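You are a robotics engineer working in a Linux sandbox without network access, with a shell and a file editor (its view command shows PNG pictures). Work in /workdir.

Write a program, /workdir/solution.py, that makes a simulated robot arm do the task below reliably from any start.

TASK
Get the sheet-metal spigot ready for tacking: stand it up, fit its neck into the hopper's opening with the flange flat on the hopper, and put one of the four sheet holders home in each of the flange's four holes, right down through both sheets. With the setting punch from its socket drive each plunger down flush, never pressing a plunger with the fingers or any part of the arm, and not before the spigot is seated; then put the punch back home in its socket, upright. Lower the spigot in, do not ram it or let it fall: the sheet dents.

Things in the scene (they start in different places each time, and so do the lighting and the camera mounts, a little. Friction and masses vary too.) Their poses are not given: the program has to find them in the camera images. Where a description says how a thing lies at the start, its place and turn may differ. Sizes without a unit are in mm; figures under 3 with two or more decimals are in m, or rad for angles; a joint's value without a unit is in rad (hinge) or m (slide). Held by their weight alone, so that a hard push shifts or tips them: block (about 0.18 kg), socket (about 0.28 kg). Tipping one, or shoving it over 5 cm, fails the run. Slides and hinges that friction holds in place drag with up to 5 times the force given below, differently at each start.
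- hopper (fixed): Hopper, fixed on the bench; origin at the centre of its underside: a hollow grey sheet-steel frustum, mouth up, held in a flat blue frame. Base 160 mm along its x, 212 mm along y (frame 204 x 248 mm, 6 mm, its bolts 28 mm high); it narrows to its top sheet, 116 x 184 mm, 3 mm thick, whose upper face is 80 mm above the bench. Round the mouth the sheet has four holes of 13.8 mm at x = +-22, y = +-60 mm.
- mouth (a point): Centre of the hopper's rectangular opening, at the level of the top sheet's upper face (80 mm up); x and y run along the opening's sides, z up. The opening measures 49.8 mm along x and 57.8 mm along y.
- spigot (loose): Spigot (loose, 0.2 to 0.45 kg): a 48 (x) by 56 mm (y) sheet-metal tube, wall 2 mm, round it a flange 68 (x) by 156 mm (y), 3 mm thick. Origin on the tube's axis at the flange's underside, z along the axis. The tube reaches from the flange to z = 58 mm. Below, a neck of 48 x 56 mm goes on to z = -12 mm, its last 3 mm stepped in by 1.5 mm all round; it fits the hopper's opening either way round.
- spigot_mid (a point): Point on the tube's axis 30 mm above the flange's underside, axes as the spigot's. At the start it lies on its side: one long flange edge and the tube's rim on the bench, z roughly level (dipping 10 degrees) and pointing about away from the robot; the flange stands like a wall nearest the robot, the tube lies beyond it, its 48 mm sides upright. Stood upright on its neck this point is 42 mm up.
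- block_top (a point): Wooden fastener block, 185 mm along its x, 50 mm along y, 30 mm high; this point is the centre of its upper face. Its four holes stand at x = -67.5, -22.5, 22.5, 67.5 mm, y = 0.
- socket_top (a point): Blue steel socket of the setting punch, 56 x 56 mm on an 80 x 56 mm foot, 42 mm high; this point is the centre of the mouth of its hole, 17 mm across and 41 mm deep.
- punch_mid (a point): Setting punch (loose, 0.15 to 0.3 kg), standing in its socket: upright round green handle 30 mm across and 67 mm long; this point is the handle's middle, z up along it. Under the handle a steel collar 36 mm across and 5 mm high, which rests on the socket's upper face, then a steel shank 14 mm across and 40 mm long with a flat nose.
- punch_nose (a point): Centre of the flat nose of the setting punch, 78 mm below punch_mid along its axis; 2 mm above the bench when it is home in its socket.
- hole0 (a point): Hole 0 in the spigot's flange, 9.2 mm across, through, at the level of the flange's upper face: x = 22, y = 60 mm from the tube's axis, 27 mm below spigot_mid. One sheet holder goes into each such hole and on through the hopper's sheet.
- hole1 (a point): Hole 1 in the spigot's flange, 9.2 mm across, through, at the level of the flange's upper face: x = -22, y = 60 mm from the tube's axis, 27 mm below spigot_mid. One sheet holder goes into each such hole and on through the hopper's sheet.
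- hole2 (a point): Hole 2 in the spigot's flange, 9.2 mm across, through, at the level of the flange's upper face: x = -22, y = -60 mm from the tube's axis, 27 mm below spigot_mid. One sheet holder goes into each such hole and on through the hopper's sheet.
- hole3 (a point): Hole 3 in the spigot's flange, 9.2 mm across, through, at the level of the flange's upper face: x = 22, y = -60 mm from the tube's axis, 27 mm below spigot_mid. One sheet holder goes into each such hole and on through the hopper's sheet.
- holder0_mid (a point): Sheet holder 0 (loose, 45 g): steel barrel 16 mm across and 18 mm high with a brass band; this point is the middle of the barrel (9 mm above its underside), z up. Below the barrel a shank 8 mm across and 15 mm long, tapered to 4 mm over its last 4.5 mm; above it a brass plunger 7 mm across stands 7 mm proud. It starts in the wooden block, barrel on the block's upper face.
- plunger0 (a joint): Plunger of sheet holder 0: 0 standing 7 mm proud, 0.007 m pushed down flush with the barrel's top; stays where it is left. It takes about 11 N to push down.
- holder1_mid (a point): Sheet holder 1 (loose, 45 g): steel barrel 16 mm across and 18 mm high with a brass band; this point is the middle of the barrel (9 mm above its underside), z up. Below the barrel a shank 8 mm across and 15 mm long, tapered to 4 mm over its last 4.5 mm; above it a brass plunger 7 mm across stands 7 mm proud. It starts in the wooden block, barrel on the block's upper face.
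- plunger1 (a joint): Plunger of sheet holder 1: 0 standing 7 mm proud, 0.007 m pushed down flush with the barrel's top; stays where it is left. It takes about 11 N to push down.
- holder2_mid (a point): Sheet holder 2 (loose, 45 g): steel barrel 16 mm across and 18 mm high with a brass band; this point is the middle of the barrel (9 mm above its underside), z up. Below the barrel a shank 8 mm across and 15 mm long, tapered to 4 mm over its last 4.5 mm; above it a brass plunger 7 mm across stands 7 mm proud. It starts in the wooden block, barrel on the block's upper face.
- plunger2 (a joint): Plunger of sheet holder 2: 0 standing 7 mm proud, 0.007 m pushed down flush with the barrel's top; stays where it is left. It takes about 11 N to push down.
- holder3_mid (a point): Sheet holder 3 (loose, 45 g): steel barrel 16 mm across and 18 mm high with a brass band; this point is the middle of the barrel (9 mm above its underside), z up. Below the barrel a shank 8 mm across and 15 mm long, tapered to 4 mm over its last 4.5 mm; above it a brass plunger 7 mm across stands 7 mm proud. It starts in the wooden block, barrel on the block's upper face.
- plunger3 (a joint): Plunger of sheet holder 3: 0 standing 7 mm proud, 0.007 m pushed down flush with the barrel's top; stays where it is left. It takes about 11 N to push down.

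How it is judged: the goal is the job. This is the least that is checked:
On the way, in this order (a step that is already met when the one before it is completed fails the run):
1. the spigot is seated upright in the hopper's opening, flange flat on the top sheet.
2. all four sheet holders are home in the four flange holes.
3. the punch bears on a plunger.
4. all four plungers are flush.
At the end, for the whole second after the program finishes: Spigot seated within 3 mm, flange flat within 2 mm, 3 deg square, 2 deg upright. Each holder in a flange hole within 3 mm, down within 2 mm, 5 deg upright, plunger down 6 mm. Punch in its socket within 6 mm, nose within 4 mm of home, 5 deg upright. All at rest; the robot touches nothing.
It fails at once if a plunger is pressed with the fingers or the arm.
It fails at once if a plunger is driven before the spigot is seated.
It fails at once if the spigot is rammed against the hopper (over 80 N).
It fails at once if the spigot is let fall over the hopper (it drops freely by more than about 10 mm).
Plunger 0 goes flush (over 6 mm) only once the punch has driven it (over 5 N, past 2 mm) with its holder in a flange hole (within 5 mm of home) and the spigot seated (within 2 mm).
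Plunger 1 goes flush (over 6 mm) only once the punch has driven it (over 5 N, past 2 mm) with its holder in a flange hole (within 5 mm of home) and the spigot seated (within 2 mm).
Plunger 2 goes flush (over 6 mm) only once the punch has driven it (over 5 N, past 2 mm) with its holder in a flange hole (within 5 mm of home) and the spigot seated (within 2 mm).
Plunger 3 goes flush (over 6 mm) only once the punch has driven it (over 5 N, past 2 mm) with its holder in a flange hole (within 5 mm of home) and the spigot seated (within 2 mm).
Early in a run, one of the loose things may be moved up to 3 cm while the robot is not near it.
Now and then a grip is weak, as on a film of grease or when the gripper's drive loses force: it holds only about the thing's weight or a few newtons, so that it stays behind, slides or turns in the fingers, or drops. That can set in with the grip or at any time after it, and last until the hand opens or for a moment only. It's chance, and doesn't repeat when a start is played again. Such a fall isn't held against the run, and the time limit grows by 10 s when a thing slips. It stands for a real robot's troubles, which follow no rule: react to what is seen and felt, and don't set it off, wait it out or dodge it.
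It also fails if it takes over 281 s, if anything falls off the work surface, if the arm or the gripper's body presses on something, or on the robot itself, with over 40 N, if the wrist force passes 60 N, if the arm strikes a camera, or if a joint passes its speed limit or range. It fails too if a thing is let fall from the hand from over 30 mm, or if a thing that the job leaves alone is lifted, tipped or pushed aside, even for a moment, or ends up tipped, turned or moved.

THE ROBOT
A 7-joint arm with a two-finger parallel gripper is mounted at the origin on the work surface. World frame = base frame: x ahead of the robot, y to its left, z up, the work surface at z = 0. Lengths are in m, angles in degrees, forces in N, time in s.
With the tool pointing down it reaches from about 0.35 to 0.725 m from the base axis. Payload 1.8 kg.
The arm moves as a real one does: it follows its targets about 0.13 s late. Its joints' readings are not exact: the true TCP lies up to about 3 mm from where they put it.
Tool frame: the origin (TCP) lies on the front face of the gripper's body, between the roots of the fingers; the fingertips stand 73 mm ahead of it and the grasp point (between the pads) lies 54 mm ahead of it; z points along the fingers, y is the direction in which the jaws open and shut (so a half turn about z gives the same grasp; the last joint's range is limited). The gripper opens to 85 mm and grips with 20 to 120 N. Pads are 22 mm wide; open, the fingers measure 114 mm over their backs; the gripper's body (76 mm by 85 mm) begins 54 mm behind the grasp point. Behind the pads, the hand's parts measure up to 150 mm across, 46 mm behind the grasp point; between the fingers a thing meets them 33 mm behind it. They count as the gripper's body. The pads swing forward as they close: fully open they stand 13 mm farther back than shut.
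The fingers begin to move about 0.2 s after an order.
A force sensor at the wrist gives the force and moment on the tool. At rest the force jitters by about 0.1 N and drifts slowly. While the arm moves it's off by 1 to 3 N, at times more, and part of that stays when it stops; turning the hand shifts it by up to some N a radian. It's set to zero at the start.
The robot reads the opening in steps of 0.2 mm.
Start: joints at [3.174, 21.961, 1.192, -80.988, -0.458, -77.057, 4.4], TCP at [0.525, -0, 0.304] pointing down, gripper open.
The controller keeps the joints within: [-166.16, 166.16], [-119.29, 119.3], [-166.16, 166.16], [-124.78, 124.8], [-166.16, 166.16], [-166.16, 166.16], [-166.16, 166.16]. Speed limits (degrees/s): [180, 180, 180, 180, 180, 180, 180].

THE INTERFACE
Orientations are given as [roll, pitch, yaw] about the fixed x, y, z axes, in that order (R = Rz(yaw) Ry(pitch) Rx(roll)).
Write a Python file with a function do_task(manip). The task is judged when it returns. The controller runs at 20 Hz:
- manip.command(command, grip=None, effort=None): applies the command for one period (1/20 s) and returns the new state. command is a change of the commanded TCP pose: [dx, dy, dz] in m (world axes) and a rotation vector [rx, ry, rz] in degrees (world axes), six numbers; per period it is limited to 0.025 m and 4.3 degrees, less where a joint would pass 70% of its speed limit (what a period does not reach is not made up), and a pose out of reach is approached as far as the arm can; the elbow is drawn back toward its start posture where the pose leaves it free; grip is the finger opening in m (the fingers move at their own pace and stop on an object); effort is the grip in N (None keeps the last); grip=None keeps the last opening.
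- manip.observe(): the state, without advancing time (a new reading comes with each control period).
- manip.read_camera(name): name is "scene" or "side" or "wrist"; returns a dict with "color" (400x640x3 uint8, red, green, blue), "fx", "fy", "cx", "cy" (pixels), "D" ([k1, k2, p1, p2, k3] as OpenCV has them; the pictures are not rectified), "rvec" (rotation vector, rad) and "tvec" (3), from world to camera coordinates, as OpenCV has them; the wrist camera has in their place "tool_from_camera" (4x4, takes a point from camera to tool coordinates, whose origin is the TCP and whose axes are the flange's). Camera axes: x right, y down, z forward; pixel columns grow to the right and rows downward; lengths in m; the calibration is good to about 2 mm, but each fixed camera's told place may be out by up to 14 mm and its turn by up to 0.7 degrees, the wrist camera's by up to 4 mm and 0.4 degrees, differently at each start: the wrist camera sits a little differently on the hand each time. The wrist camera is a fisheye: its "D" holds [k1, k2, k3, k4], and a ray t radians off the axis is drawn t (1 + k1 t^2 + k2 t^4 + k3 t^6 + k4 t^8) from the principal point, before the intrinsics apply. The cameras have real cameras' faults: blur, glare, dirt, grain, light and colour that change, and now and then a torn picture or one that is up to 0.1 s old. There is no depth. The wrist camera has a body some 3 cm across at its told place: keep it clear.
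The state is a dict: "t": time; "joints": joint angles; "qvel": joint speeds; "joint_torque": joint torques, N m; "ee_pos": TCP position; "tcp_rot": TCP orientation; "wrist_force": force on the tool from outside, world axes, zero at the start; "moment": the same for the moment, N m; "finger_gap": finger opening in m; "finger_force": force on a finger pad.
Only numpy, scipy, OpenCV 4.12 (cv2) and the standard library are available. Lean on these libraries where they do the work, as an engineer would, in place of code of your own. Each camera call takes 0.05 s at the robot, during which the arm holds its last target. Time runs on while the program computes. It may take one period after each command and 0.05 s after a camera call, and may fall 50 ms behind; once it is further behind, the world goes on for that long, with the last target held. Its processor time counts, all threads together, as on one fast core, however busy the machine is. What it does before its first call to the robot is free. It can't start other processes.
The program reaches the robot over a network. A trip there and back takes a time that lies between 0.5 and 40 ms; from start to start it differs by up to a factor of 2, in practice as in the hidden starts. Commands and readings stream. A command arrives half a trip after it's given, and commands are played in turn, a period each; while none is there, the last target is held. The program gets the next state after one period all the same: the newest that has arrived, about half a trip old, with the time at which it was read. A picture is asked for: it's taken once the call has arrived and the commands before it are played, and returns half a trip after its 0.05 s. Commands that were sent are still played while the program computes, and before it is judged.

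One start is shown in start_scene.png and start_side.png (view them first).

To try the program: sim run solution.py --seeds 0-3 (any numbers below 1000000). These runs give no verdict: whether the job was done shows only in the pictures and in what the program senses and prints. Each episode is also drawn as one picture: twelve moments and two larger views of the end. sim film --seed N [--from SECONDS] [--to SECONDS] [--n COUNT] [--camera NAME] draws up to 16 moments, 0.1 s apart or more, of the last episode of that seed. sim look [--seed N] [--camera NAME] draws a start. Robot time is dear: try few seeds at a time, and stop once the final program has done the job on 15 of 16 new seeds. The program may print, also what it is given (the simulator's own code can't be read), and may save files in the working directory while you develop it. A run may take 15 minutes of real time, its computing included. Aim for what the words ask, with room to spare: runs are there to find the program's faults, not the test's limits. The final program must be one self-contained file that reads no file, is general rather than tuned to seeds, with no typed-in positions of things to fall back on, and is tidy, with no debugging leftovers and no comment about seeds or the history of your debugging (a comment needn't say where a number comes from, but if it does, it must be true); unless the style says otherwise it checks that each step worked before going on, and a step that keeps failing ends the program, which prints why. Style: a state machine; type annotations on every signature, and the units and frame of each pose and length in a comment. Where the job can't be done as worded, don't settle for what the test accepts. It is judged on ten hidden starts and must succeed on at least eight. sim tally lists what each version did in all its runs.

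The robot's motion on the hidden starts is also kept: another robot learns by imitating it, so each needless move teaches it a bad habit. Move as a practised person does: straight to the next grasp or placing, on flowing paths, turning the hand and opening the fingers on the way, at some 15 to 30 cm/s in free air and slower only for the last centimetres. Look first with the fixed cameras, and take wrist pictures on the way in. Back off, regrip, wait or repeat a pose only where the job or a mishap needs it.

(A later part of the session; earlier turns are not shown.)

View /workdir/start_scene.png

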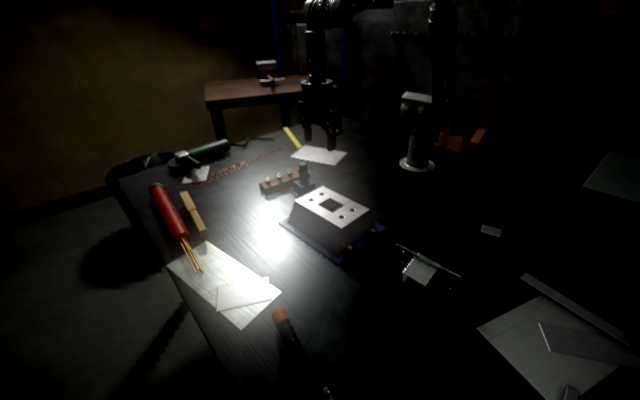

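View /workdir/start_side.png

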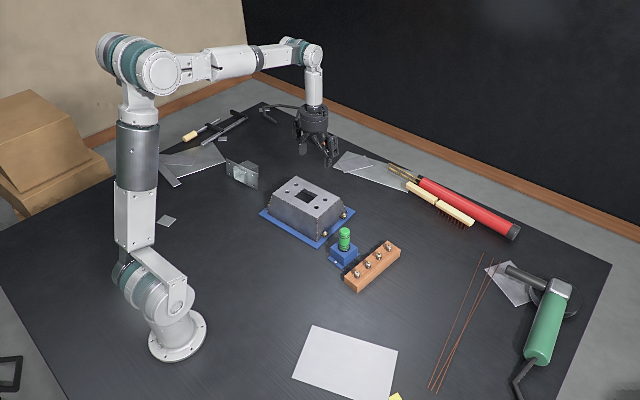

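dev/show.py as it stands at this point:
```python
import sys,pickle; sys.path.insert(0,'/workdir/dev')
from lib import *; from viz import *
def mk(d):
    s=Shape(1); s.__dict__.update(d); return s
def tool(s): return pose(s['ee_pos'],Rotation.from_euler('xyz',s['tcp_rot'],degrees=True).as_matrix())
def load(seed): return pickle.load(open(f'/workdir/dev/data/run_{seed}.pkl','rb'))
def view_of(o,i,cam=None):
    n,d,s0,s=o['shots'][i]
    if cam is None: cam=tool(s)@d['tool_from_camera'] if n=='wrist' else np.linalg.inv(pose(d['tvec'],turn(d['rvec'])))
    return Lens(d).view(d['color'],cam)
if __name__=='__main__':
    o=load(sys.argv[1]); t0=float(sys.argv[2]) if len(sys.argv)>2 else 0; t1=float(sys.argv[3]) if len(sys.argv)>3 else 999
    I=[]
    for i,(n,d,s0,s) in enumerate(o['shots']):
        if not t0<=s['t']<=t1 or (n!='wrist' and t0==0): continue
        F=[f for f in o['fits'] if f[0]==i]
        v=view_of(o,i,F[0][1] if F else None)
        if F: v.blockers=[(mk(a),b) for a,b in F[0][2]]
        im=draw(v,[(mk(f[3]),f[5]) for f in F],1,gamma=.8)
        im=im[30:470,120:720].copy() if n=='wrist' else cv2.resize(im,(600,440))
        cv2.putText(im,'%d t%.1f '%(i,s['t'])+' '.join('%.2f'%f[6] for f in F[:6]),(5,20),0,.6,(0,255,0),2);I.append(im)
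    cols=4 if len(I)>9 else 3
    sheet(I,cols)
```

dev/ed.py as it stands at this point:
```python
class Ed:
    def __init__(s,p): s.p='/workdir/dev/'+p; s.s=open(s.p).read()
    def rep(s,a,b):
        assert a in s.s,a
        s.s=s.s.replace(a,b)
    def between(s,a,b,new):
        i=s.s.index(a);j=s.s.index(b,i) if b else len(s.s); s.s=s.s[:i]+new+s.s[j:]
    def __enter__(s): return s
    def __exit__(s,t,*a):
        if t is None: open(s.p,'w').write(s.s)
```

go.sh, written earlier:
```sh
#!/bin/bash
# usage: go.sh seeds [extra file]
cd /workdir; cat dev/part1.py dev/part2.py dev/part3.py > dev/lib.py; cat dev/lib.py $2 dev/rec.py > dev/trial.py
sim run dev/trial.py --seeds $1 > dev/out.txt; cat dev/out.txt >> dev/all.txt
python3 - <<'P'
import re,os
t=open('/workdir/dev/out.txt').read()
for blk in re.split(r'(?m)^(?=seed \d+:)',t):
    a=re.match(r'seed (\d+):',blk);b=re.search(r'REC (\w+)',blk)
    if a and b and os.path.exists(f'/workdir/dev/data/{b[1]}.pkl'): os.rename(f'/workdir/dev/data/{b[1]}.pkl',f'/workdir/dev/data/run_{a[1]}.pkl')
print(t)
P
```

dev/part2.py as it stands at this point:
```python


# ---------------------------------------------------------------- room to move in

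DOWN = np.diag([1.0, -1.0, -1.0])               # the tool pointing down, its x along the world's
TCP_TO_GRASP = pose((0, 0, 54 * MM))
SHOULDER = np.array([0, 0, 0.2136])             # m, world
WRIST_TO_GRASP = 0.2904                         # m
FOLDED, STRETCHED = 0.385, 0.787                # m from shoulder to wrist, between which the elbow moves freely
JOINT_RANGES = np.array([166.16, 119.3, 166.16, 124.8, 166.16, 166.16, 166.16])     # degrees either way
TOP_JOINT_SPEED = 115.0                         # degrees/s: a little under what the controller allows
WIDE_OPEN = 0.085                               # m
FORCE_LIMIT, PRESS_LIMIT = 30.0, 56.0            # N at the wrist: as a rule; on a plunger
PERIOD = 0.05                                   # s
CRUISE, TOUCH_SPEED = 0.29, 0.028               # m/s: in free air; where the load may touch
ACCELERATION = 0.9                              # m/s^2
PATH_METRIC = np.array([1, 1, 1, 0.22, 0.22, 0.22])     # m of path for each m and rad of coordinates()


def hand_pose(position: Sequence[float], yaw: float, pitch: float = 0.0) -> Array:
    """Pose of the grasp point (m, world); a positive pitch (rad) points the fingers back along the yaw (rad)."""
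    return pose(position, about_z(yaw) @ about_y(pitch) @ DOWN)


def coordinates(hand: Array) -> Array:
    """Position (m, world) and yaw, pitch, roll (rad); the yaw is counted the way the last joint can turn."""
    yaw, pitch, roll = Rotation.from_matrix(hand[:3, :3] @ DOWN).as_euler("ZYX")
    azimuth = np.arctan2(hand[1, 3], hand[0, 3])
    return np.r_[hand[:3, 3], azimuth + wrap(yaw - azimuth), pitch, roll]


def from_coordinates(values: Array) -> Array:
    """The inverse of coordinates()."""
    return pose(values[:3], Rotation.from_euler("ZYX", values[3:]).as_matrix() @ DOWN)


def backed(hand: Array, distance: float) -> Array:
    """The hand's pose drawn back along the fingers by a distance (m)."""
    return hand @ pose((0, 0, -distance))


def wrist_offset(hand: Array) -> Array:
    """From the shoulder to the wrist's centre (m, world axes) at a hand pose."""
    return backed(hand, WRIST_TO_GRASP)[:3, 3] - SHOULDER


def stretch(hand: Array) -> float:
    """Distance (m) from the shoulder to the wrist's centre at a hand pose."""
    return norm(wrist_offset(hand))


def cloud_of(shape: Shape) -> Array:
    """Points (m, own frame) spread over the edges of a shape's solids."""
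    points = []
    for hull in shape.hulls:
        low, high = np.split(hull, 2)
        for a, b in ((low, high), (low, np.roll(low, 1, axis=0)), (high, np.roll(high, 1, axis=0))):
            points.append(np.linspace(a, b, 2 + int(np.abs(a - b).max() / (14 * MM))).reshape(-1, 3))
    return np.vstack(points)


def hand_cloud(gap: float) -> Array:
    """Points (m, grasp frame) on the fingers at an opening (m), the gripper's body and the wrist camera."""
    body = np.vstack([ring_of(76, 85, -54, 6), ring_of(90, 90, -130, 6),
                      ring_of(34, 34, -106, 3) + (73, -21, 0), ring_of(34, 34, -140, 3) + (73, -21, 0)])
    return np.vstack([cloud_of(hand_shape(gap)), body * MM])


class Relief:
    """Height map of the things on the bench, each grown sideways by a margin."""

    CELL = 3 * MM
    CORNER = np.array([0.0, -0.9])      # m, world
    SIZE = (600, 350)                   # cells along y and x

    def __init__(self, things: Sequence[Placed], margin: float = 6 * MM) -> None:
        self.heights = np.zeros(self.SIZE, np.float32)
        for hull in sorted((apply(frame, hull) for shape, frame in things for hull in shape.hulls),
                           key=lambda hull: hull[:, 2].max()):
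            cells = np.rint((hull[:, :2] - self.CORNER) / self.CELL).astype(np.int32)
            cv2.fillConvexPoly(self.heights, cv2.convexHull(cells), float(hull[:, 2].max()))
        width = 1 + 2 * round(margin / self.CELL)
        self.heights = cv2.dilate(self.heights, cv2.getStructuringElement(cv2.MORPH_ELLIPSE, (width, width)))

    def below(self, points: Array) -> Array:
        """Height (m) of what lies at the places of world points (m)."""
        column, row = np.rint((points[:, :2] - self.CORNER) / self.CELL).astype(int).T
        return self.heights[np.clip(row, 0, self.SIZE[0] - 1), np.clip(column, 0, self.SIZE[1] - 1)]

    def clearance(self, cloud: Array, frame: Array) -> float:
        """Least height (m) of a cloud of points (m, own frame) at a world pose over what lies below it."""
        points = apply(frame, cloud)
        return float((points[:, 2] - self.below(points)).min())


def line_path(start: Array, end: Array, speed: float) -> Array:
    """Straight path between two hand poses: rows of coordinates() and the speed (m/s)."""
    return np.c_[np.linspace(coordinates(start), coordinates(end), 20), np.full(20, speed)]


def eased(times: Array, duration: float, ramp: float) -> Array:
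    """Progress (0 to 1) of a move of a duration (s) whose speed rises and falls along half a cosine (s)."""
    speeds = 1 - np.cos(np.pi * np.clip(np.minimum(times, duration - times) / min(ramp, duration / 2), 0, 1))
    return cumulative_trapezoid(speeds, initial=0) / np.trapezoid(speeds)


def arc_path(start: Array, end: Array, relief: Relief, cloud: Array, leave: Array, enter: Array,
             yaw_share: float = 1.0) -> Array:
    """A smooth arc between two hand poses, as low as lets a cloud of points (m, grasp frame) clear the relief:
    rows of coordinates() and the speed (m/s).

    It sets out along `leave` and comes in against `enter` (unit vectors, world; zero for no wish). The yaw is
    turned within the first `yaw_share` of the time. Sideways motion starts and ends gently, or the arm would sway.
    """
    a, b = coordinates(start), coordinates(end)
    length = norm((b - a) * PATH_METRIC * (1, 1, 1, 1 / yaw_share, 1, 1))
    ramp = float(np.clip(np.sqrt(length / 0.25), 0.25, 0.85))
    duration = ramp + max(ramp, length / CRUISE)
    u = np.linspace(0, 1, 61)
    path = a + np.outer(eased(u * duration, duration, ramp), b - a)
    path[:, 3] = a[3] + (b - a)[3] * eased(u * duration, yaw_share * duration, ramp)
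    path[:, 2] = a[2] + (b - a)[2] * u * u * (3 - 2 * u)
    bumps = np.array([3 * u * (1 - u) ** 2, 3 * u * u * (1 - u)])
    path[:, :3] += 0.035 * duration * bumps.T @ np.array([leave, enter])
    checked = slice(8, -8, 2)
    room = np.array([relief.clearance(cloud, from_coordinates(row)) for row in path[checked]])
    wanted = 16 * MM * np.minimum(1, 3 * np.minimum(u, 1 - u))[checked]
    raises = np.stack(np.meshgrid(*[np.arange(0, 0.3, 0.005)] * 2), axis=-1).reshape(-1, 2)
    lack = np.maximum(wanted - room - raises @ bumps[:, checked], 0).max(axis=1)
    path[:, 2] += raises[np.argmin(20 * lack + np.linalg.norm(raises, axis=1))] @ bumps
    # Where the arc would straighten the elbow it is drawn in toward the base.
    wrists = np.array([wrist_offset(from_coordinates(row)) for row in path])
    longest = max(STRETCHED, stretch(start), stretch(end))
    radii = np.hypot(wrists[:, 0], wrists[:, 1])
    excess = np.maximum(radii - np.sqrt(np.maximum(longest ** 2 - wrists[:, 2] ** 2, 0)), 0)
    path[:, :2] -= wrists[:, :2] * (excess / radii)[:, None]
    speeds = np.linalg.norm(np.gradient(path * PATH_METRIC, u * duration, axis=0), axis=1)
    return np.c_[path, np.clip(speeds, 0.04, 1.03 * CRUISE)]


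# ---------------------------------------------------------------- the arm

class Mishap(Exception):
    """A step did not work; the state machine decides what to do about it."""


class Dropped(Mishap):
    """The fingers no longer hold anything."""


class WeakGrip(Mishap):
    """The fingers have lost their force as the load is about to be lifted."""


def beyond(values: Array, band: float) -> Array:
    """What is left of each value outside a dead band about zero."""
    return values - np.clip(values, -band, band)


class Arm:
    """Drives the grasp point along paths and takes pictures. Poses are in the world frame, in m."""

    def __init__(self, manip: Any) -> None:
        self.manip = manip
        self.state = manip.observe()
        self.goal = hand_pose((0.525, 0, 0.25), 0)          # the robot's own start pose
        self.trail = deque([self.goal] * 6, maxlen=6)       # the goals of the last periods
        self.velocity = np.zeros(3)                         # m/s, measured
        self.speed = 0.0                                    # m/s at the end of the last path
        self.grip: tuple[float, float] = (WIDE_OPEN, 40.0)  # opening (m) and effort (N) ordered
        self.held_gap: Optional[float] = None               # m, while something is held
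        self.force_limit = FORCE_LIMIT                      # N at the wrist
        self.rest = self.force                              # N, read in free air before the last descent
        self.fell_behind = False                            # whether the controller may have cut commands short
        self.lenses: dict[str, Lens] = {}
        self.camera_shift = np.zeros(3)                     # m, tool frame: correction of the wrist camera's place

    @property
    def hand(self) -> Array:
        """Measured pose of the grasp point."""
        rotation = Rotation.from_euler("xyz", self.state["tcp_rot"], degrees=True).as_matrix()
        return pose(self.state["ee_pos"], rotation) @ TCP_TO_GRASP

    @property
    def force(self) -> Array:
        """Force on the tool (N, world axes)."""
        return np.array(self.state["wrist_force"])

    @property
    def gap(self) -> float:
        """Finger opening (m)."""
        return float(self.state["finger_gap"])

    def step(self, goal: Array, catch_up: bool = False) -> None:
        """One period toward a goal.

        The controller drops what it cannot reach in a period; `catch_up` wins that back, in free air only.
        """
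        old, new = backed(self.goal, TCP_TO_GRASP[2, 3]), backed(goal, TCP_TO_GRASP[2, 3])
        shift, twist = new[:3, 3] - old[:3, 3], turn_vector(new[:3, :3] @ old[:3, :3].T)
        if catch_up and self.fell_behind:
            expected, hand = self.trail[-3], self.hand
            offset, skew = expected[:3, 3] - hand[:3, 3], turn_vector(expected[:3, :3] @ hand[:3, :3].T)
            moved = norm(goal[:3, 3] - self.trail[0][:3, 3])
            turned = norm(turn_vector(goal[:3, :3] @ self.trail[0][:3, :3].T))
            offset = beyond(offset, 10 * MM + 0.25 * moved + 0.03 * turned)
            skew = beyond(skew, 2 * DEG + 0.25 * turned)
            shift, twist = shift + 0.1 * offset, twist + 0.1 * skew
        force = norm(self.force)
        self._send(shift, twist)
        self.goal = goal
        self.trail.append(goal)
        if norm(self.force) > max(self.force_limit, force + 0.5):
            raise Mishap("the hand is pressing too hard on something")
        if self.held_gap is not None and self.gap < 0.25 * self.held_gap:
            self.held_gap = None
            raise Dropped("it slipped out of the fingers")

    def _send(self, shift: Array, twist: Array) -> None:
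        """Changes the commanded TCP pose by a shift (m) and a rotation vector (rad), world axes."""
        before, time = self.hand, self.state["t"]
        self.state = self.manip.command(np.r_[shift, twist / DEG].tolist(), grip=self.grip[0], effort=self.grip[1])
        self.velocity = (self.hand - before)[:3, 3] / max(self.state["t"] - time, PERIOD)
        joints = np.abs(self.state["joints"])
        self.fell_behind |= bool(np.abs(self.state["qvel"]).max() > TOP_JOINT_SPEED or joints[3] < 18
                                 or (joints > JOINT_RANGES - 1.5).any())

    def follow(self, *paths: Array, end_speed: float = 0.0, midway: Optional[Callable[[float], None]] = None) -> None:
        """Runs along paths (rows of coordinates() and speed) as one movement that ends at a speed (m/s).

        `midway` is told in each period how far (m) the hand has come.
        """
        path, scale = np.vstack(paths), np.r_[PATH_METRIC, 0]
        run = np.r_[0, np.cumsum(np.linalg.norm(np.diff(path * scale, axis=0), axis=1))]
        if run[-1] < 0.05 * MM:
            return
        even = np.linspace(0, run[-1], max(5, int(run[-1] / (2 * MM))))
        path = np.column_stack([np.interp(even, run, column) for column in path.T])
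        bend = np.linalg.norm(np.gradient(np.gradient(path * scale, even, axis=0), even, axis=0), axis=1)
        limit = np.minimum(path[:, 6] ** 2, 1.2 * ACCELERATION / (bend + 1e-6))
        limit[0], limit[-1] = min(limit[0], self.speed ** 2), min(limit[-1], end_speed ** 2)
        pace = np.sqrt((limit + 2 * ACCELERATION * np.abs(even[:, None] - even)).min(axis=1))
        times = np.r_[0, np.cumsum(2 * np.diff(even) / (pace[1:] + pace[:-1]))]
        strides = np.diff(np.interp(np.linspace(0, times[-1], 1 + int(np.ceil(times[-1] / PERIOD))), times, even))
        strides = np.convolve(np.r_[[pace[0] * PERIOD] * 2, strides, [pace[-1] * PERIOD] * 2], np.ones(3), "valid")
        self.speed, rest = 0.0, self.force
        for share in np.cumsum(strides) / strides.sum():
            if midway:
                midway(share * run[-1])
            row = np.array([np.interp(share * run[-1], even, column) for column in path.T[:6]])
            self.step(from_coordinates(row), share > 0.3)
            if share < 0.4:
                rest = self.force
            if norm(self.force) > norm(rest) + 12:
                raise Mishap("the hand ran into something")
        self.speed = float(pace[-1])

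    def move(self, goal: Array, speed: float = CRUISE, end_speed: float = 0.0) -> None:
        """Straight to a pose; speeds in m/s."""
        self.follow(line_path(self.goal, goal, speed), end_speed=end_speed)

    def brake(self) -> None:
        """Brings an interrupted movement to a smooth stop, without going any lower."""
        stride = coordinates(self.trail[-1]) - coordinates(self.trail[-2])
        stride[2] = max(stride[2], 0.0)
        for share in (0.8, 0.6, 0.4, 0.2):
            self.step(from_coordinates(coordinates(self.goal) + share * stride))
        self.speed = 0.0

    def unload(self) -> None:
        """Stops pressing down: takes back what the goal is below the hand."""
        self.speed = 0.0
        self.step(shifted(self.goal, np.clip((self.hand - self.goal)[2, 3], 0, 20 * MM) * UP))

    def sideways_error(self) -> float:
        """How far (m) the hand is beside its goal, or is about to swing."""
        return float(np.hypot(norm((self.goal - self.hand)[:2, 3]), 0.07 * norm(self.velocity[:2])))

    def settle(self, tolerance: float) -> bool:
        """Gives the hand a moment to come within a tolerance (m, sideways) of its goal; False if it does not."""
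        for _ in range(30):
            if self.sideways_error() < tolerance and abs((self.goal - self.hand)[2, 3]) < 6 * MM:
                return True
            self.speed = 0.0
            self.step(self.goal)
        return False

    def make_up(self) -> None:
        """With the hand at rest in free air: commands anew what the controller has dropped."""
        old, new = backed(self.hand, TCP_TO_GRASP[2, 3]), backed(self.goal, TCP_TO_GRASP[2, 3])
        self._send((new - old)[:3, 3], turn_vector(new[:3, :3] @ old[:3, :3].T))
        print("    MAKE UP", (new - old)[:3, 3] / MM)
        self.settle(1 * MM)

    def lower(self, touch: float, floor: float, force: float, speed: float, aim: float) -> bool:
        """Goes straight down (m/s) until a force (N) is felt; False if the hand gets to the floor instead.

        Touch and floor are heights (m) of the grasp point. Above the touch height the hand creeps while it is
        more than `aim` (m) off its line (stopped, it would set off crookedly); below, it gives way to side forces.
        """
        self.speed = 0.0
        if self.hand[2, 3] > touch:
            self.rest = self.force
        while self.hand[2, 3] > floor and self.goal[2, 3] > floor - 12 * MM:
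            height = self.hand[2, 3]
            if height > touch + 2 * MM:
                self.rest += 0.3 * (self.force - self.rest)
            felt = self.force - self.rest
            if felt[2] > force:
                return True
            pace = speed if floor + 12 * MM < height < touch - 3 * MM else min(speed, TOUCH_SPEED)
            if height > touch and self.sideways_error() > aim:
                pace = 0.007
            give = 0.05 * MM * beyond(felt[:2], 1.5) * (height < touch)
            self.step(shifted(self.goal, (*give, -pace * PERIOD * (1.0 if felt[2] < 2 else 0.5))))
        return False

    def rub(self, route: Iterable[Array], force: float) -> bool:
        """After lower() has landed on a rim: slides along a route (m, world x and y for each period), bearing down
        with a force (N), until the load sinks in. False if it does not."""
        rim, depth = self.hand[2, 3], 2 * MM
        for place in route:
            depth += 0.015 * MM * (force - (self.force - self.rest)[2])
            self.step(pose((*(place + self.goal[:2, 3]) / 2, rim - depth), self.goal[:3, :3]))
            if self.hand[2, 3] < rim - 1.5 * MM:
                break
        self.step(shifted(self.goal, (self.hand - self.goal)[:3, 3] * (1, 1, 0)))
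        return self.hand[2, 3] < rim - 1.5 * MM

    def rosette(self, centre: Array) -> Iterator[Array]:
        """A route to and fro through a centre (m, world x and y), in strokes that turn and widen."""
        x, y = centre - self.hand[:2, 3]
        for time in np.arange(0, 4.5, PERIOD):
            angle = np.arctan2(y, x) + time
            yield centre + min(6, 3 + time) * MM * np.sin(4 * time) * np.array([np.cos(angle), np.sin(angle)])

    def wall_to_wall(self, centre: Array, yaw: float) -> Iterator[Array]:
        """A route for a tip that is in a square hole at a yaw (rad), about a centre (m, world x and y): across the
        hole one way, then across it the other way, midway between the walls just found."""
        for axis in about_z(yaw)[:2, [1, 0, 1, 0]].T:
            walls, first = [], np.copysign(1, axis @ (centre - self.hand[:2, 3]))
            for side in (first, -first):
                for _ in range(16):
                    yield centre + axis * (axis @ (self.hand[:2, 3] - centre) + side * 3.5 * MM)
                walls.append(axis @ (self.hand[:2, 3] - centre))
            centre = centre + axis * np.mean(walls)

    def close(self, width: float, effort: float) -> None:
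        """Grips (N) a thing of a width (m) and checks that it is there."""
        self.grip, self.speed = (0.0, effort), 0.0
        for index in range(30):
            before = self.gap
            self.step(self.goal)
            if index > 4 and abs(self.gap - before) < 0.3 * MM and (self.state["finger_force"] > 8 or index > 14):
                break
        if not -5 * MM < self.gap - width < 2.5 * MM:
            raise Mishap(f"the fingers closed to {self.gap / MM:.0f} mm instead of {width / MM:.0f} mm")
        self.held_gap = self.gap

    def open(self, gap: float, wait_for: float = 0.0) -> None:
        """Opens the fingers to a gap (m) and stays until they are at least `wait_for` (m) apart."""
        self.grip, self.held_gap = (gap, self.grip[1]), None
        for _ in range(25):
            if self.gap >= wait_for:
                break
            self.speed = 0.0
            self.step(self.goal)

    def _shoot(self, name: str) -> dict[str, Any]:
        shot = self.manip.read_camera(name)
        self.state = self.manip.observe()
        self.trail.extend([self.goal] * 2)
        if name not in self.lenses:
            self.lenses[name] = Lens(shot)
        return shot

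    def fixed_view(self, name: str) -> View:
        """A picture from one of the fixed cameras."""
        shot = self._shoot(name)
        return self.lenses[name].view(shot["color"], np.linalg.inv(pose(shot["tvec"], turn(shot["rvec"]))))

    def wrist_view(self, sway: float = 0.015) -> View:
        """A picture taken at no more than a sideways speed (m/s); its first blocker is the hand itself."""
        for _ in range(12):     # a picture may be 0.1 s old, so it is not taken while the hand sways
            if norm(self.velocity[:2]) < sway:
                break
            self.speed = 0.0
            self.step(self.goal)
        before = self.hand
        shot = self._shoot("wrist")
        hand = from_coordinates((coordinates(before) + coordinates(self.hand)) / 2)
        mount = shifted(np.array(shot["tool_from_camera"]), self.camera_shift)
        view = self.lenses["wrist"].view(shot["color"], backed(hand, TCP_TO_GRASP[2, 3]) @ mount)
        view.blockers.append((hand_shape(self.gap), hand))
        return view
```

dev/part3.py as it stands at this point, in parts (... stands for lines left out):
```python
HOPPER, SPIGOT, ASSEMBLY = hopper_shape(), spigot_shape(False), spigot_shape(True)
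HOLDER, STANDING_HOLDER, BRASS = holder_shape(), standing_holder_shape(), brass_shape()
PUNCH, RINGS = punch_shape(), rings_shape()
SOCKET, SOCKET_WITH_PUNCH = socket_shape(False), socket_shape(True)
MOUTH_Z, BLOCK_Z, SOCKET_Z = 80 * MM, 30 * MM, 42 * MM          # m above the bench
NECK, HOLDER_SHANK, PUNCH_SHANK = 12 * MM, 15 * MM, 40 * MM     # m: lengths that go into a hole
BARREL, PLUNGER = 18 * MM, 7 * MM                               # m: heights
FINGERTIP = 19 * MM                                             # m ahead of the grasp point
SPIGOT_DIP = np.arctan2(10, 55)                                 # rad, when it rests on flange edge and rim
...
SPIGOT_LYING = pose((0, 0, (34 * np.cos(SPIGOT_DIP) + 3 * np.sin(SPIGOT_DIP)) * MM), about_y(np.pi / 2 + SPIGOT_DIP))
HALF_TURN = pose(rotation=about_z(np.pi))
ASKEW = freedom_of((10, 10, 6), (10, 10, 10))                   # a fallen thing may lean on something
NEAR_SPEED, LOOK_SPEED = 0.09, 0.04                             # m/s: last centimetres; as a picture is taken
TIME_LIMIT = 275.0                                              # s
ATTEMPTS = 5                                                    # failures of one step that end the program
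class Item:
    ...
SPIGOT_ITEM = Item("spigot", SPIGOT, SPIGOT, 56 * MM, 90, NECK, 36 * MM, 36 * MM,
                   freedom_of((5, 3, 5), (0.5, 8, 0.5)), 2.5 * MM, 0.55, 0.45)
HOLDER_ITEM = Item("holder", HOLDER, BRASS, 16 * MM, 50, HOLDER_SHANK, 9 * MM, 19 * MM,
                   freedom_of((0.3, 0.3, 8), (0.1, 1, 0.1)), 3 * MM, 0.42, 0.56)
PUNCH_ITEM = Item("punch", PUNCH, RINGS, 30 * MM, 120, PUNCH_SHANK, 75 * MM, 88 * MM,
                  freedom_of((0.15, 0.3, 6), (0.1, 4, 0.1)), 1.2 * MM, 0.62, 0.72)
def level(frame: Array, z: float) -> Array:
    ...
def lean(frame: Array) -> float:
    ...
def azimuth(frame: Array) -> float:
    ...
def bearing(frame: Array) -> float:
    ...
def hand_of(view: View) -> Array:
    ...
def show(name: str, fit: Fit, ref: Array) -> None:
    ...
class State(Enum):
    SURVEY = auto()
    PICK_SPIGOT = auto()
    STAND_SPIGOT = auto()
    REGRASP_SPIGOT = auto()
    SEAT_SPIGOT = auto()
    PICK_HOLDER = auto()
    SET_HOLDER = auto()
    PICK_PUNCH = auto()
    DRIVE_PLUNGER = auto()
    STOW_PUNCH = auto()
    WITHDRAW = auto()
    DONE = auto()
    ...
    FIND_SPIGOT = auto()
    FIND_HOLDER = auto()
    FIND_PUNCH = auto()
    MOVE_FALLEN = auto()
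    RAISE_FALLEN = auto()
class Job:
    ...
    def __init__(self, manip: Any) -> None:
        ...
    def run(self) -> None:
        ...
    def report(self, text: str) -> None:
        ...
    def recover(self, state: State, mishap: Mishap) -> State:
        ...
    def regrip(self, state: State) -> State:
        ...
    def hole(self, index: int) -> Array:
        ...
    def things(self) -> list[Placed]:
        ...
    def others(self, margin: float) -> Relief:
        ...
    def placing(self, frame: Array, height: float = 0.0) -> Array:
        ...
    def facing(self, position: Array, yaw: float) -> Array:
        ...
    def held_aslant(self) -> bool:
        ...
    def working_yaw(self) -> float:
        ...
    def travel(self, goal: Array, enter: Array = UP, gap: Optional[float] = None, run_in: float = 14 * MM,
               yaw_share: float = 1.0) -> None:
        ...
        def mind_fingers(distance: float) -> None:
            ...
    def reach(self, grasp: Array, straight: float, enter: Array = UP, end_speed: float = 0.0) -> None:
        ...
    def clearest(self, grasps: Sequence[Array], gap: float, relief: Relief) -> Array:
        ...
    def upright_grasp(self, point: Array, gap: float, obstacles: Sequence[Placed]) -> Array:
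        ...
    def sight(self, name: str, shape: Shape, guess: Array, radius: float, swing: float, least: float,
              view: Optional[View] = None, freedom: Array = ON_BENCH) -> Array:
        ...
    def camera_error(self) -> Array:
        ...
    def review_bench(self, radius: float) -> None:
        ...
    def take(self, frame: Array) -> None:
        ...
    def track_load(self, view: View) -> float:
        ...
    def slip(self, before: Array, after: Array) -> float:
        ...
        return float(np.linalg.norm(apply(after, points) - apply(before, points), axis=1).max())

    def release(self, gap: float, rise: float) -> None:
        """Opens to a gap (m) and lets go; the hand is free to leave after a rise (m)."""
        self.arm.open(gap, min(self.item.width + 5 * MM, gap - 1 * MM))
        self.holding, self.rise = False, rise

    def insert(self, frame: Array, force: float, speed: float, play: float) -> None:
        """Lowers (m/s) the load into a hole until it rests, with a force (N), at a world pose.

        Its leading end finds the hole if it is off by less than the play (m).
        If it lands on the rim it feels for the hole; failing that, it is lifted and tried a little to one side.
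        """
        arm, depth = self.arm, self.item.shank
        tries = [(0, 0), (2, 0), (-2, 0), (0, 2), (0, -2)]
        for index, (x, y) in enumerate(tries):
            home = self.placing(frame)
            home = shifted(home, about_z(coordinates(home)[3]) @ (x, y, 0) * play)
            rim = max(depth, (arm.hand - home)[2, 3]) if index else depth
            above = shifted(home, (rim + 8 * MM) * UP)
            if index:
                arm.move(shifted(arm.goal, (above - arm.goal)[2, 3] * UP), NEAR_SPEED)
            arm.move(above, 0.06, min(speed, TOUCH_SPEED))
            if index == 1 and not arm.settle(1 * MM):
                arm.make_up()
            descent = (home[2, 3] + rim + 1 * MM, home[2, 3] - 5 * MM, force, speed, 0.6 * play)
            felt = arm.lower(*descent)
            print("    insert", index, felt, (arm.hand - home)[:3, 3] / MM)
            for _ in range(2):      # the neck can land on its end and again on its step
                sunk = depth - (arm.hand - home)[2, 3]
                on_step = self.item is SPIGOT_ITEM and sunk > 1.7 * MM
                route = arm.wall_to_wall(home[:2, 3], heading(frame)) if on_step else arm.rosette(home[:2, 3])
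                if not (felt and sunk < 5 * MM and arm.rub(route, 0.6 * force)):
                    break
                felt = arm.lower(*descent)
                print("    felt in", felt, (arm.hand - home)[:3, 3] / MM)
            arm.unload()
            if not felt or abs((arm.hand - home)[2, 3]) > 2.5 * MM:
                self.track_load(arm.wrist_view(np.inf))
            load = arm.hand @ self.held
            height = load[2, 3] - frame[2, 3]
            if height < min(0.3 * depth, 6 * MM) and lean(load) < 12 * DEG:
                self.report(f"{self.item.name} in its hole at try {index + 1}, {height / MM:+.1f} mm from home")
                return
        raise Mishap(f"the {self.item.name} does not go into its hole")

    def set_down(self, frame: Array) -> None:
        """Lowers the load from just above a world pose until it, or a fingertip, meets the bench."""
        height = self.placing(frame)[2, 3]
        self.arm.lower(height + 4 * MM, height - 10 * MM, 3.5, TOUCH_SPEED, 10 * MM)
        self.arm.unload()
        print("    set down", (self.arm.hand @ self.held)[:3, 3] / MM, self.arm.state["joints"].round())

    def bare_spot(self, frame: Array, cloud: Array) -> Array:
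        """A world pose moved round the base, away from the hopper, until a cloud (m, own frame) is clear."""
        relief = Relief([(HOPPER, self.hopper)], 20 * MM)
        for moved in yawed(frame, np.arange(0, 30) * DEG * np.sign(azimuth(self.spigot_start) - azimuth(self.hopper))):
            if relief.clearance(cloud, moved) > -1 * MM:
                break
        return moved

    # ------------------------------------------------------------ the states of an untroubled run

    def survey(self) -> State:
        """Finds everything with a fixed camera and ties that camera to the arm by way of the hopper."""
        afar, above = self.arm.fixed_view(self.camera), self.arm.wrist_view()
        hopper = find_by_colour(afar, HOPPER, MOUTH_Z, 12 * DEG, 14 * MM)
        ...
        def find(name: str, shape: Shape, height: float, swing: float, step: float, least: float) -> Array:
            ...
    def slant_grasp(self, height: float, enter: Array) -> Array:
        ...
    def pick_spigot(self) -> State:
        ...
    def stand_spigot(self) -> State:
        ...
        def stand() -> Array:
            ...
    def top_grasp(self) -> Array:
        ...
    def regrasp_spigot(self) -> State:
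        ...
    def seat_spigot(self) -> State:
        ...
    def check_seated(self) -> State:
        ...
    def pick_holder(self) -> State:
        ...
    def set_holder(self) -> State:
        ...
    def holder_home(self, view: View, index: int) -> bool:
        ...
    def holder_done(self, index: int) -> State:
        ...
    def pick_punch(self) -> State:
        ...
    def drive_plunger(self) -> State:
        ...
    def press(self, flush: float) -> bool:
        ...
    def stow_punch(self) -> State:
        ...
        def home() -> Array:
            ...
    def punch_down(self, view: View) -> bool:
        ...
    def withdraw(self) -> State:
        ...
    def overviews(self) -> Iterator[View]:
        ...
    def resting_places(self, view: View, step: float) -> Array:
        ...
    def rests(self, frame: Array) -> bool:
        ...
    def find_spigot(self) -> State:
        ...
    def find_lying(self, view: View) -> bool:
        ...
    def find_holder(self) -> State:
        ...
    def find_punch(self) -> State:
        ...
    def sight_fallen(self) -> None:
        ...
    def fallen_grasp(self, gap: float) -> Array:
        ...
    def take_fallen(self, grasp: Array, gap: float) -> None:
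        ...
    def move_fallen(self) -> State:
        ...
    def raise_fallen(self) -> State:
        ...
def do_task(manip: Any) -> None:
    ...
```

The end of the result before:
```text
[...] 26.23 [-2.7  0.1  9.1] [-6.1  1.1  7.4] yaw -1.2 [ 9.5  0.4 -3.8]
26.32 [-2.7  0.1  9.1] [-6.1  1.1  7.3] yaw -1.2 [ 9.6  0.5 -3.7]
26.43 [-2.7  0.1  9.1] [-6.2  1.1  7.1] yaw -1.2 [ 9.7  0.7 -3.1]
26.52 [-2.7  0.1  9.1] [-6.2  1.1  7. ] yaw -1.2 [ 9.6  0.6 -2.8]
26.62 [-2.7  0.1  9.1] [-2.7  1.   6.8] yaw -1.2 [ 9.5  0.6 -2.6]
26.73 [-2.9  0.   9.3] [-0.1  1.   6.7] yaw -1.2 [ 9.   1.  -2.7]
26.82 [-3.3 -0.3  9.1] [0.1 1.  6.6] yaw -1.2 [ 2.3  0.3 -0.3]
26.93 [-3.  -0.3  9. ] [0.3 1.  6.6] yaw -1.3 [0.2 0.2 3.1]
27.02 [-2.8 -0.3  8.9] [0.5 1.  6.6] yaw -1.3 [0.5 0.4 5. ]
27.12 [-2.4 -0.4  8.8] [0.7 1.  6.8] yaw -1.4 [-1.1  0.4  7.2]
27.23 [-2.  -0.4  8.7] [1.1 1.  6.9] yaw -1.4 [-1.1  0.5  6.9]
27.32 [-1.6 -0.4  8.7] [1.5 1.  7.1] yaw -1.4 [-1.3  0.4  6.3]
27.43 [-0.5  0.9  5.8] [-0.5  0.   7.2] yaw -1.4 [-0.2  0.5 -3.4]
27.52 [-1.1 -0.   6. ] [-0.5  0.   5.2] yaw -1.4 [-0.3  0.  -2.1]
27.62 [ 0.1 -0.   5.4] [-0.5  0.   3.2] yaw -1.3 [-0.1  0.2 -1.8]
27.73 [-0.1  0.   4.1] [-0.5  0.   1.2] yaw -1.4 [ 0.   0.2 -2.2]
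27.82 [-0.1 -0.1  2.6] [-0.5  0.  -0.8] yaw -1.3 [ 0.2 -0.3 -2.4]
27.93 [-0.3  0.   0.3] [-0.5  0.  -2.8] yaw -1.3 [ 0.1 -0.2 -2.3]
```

```bash
cd /workdir/dev; cat > t16.py <<'P'
from show import *
np.set_printoptions(suppress=True,precision=1,linewidth=200)
for sd in sys.argv[1:]:
    o=load(sd);L=[s for c,g,s in o['log']]
    H=np.array([(tool(s)@TCP_TO_GRASP)[:3,3] for s in L]);F=np.array([s['wrist_force'] for s in L]);M=np.array([s['moment'] for s in L])
    ie=[i for i,(c,g,s) in enumerate(o['log']) if g==0.0][-1]; end=H[ie]
    i=200
    while i<ie:
        if F[i,2]-F[i-5,2]>6 and abs(H[i,2]-end[2]-10)<.004*1e3*0+1 and 7e-3<H[i,2]-end[2]<13e-3 and H[i-14,2]-H[i,2]>2.5e-3: pass
        if F[i,2]-F[i-6,2]>7 and 7e-3<H[i,2]-end[2]<13e-3 and H[i-14,2]-H[i,2]>2.5e-3:
            f=F[i:i+2].mean(0)-F[i-10:i-6].mean(0);m=M[i:i+2].mean(0)-M[i-10:i-6].mean(0)
            out=[]
            for h in (0.10,0.17,0.24):
                out.append(np.array([-m[1]-h*f[0],m[0]-h*f[1]])/f[2]/MM)
            print(sd,'%.1f'%L[i]['t'],(H[i]-end)/MM,f,m*1e3,*out); i+=20
        i+=1
P
python3 t16.py 5 105 106 104
```

```text
5 15.6 [ 0.3 -5.3 11.8] [-1.2  0.4  9.8] [-103.2  443.1  -66.5] [-32.9 -15. ] [-24.4 -18.1] [-15.8 -21.2]
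5 22.4 [ 1.6 -4.8 11.9] [-0.8  1.4  8.3] [127.6 161.3 -13.5] [-9.6 -1.5] [ -2.7 -13.3] [  4.1 -25.1]
5 28.7 [-1.5 -3.7 11.7] [-2.   0.5 10. ] [-107.1  440.   -47.3] [-24.3 -15.9] [-10.6 -19.5] [  3.1 -23.1]
5 33.3 [1.7 1.3 9. ] [-2.3  0.2 11.3] [345.3 573.8  74.7] [-30.2  28.8] [-15.7  27.5] [-1.2 26.3]
5 42.0 [-0.2 -2.7  8.9] [-0.7  1.5  9.3] [ 42.6 225.4 -19.8] [-16.2 -11.3] [-10.5 -22.5] [ -4.9 -33.6]
5 50.6 [-0.3 -6.1 11.7] [-0.6  0.8 10.2] [-151.   252.5  -16.1] [-18.6 -22.7] [-14.2 -28.2] [ -9.9 -33.8]
5 55.4 [-2.7 -2.8  9. ] [-1.   0.4  9.5] [149.8 342.3  57.4] [-24.9  11.3] [-17.2   8.3] [-9.6  5.2]
5 65.6 [ 0.  -3.9 11.8] [-1.9  0.1  7.9] [-170.   440.7  -37.3] [-31.4 -23.4] [-14.2 -24.7] [  3. -26.]
5 70.3 [-0.7 -3.1  9. ] [-0.4  1.5  8.1] [ 97.4 133.6  12.9] [-11.   -6.9] [ -7.1 -20.1] [ -3.2 -33.4]
5 79.2 [ 1.5 -4.  11.8] [-2.1  0.7  9.4] [-171.   504.7   -8.8] [-31.4 -25.4] [-15.6 -30.4] [  0.1 -35.4]
5 86.0 [-1.7 -3.  11.6] [-1.2  1.2  9.4] [  6.2 240.4 -39.1] [-12.5 -12. ] [ -3.2 -20.8] [  6.  -29.7]
5 87.9 [-2.9 -2.7  9. ] [-2.8  0.3  7.5] [111.3 767.7  14.3] [-65.5  10.9] [-39.4   8.2] [-13.4   5.4]
5 96.5 [ 0.1 -2.5  8.8] [-2.   1.   8.8] [-36.2 439.7   5.5] [-27.4 -15.6] [-11.6 -23.6] [  4.1 -31.7]
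105 17.1 [ 4.2  0.3 11.9] [-0.9 -0.1  8.4] [150.2  18.5  -2.1] [ 8.2 18.8] [15.5 19.4] [22.7 20. ]
106 16.2 [-3.   4.3 12. ] [-1.4  0.5  9.2] [391.6 347.8  49.3] [-22.5  37.1] [-11.9  33.5] [-1.3 29.9]
106 21.0 [ 1.2 -2.1  8.9] [-1.5  0.4  9.6] [ 68.2 133.5 -12. ] [1.3 2.9] [11.9 -0.1] [22.6 -3. ]
104 16.6 [ 0.8 -2.2  8.9] [-1.   0.2  8.2] [-145.6  374.5  -48.1] [-33.3 -19.6] [-24.7 -20.9] [-16.1 -22.2]
```

```bash
cd /workdir/dev; cat > t17.py <<'P'
from show import *
np.set_printoptions(suppress=True,precision=3,linewidth=200)
for sd,t0,ts in (('106',18.0,(23.4,26.0,26.3,26.6)),('5',64.5,(73.66,75.9)),):
    o=load(sd);L=[s for c,g,s in o['log']];T=np.array([s['t'] for s in L])
    F=np.array([s['wrist_force'] for s in L]);M=np.array([s['moment'] for s in L])
    j=np.searchsorted(T,15.3 if sd=='106' else t0)
    for t in ts:
        i=np.searchsorted(T,t);f=F[i]-F[j:j+5].mean(0);m=M[i]-M[j:j+5].mean(0);print(f,m,m[1]/f[0])
P
python3 t17.py; grep -c "felt in" all.txt; grep -B3 -A2 "felt in" all.txt | grep -A1 "felt in" | grep "in its hole" | awk '{print $3}' | sort | uniq -c
```

```text
[ 8.004  0.709 -0.411] [ 0.161 -1.822  0.096] -0.22769929586575233
[ 8.081  0.601 -1.102] [ 0.126 -1.872 -0.003] -0.2316098578742539
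[ 9.474  0.619 -1.084] [ 0.131 -2.161 -0.01 ] -0.22806320439552882
[ 9.358  0.653 -0.024] [ 0.168 -2.123  0.005] -0.22688692663742602
[ 2.905 -0.498 -0.87 ] [-0.096 -0.694  0.07 ] -0.23879944536446573
[ 7.935 -0.384  2.955] [ 0.018 -1.731 -0.011] -0.21817806562447506
22
      8 spigot
```

```bash
cd /workdir/dev && python3 - <<'P'
from ed import Ed
with Ed('part2.py') as e:
    e.between("    def rub(","    def close(",'''    def contact(self, height: float) -> Array:
        """After lower() has felt a force: the point (m, world) at a height (m) through which it acts."""
        force, moment = np.split(self.wrench - self.rest, 2)
        point = backed(self.hand, SENSOR_TO_GRASP)[:3, 3] + np.cross(force, moment) / (force @ force)
        return point + force * (height - point[2]) / force[2]

    def feel_in(self, centre: Array, radius: float, force: float) -> bool:
        """After lower() has landed on a rim: slides round a centre (m, world x and y) in circles that widen to a
        radius (m), bearing down with a force (N), until the load sinks in. False if it does not."""
        rim, (x, y) = self.hand[2, 3], centre - self.hand[:2, 3]
        for time in np.arange(0, 3.5, PERIOD):
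            angle = np.arctan2(y, x) + 6 * max(time - 0.3, 0)
            wanted = centre + radius * min(1, 0.4 + time / 4) * np.array([np.cos(angle), np.sin(angle)])
            sink = np.clip(0.03 * MM * (force - (self.wrench - self.rest)[2]), -1 * MM, 1 * MM)
            self.step(shifted(self.goal, (*(0.5 * (wanted - self.goal[:2, 3])), -sink)))
            if self.hand[2, 3] < rim - 1.2 * MM:
                break
        self.step(shifted(self.goal, (self.hand - self.goal)[:3, 3] * (1, 1, 0)))
        return self.hand[2, 3] < rim - 1.2 * MM

''')
    e.rep('''WRIST_TO_GRASP = 0.2904                         # m
''','''WRIST_TO_GRASP, SENSOR_TO_GRASP = 0.2904, 0.183  # m
''')
    e.rep("self.rest = self.force                              # N, read in free air before the last descent","self.rest = self.wrench                             # read in free air before the last descent")
    e.rep('''    @property
    def gap(''','''    @property
    def wrench(self) -> Array:
        """Force (N) and moment (N m) on the tool, world axes."""
        return np.r_[self.state["wrist_force"], self.state["moment"]]

    @property
    def gap(''')
    e.rep('''            self.rest = self.force
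''','''            self.rest = self.wrench
''')
    e.rep('''                self.rest += 0.3 * (self.force - self.rest)
            felt = self.force - self.rest''','''                self.rest += 0.3 * (self.wrench - self.rest)
            felt = self.wrench - self.rest''')
    e.rep('''    def settle(self, tolerance: float) -> bool:
        """Gives the hand a moment to come within a tolerance (m, sideways) of its goal; False if it does not."""''','''    def settle(self, sideways: float, vertical: float = 6 * MM) -> bool:
        """Gives the hand a moment to come within tolerances (m) of its goal; False if it does not."""''')
    e.rep("self.sideways_error() < tolerance and abs((self.goal - self.hand)[2, 3]) < 6 * MM","self.sideways_error() < sideways and abs((self.goal - self.hand)[2, 3]) < vertical")
with Ed('part3.py') as e:
    e.between("    def insert(","    def set_down(",'''    def insert(self, frame: Array, force: float, speed: float, play: float) -> None:
        """Lowers (m/s) the load into a hole until it rests, with a force (N), at a world pose.

        Its leading end finds the hole if it is off by less than the play (m). A round thing that lands on the rim
        feels for the hole, and failing that is tried a little to one side. The spigot is eased off the side it
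        has landed on.
        """
        arm, depth, aside = self.arm, self.item.shank, np.zeros(3)
        for index in range(7):
            home = shifted(self.placing(frame), aside)
            if index == 0:
                rim = depth
                arm.move(shifted(home, (rim + 8 * MM) * UP), 0.06, min(speed, TOUCH_SPEED))
            else:
                rim = max(depth - 3 * MM, (arm.hand - home)[2, 3])
                arm.move(shifted(arm.goal, ((home - arm.goal)[2, 3] + rim + 3 * MM) * UP), NEAR_SPEED, 0.03)
                arm.move(shifted(home, (rim + 5 * MM) * UP), 0.04)
                if not arm.settle(1 * MM, 2 * MM) and index == 1:
                    arm.make_up()
            descent = (home[2, 3] + rim + 1 * MM, home[2, 3] - 5 * MM, force, speed, 0.6 * play)
            felt = arm.lower(*descent)
            print("    insert", index, felt, (arm.hand - home)[:3, 3] / MM, aside / MM)
            if felt and (arm.hand - home)[2, 3] > depth - 5 * MM:
                if self.item is SPIGOT_ITEM:
                    aside += self.off_rim(home)
                elif arm.feel_in(home[:2, 3], 6 * MM, 0.6 * force):
                    felt = arm.lower(*descent)
                    print("    felt in", felt, (arm.hand - home)[:3, 3] / MM)
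                else:
                    aside = about_z(index * 135 * DEG) @ (2 * play, 0, 0)
            arm.unload()
            if not felt or abs((arm.hand - home)[2, 3]) > 2.5 * MM:
                self.track_load(arm.wrist_view(np.inf))
            load = arm.hand @ self.held
            height = load[2, 3] - frame[2, 3]
            if height < min(0.3 * depth, 6 * MM) and lean(load) < 12 * DEG:
                self.report(f"{self.item.name} in its hole at try {index + 1}, {height / MM:+.1f} mm from home")
                return
        raise Mishap(f"the {self.item.name} does not go into its hole")

    def off_rim(self, aim: Array) -> Array:
        """With the neck on the mouth's rim: how to change (m, world) the hand pose aimed at.

        The moment tells on which side it bears. On its step it is 0.9 to 2.4 mm out that way, on its end more.
        """
        arm = self.arm
        load = arm.hand @ self.held
        share = apply(np.linalg.inv(load), arm.contact(MOUTH_Z))[:2] / (48, 56)
        axis = int(np.argmax(np.abs(share)))
        side = self.hopper[:3, axis] * np.sign(share[axis])
        out = 1.6 * MM if load[2, 3] < MOUTH_Z + NECK - 1.7 * MM else 3.3 * MM
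        print("    contact", share * (48, 56) / MM, out)
        return side * (side @ (arm.hand - aim)[:3, 3] - out)

''')
P
cd /workdir; bash dev/go.sh 105-106 dev/seat_off.py | cut -c1-170 | grep "seed\|OFFSET\|insert\|contact\| s  \|peaks\|Error\|MAKE"; bash dev/go.sh 5 dev/seat_off.py | cut -c1-170 | grep "seed\|OFFSET\|insert\|contact\| s  \|peaks\|Error\|MAKE"
```

```text
seed 105: ran (20.98 s, 1.08 s of it while the program computed)
  peaks (forces smoothed over 0.04 s; joint_speed as a share of its limit): {'wrist_N': 7.82, 'joint_speed': 0.58}
        OFFSET (3.2, 0, 0)
        insert 0 True [ 0.75  0.07 11.53] [0. 0. 0.]
        contact [23.17 14.53] 0.0033
        insert 1 True [ 0.04 -0.03 -0.37] [-2.55 -0.03  0.  ]
     19.1 s  spigot in its hole at try 2, -0.4 mm from home
     19.6 s  done
seed 106: ran (21.97 s, 1.07 s of it while the program computed)
  peaks (forces smoothed over 0.04 s; joint_speed as a share of its limit): {'wrist_N': 7.41, 'joint_speed': 0.47}
        OFFSET (-2.5, 2.5, 0)
        insert 0 True [ 0.29  1.54 12.03] [0. 0. 0.]
        contact [-0.96 24.35] 0.0033
        insert 1 True [ 0.39 -0.13  9.03] [-0.04 -1.75  0.  ]
        contact [-18.31   8.24] 0.0016
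        insert 2 True [0.11 0.06 0.07] [ 1.95 -1.8   0.  ]
     20.1 s  spigot in its hole at try 3, +0.1 mm from home
     20.6 s  done
seed 105 drawn, picture: /workdir/pics/film_79_105.png
seed 106 drawn, picture: /workdir/pics/film_79_106.png
seed 5: ran (24.45 s, 1.02 s of it while the program computed)
  peaks (forces smoothed over 0.04 s; joint_speed as a share of its limit): {'wrist_N': 8.95, 'joint_speed': 0.55}
        OFFSET (0, -3.5, 0)
        insert 0 True [ 0.58 -3.07 11.41] [0. 0. 0.]
        contact [-14.54 -28.32] 0.0033
        insert 1 True [0.44 0.57 8.3 ] [0.04 0.32 0.  ]
        contact [ -3.52 -32.56] 0.0016
        insert 2 True [ 0.31 -0.86  8.28] [0.33 2.53 0.  ]
        contact [ 11.61 -22.13] 0.0016
        insert 3 True [ 0.4  -0.3  -0.37] [0.44 3.31 0.  ]
     22.5 s  spigot in its hole at try 4, -0.4 mm from home
     23.0 s  done
seed 5 drawn, picture: /workdir/pics/film_80_5.png
```

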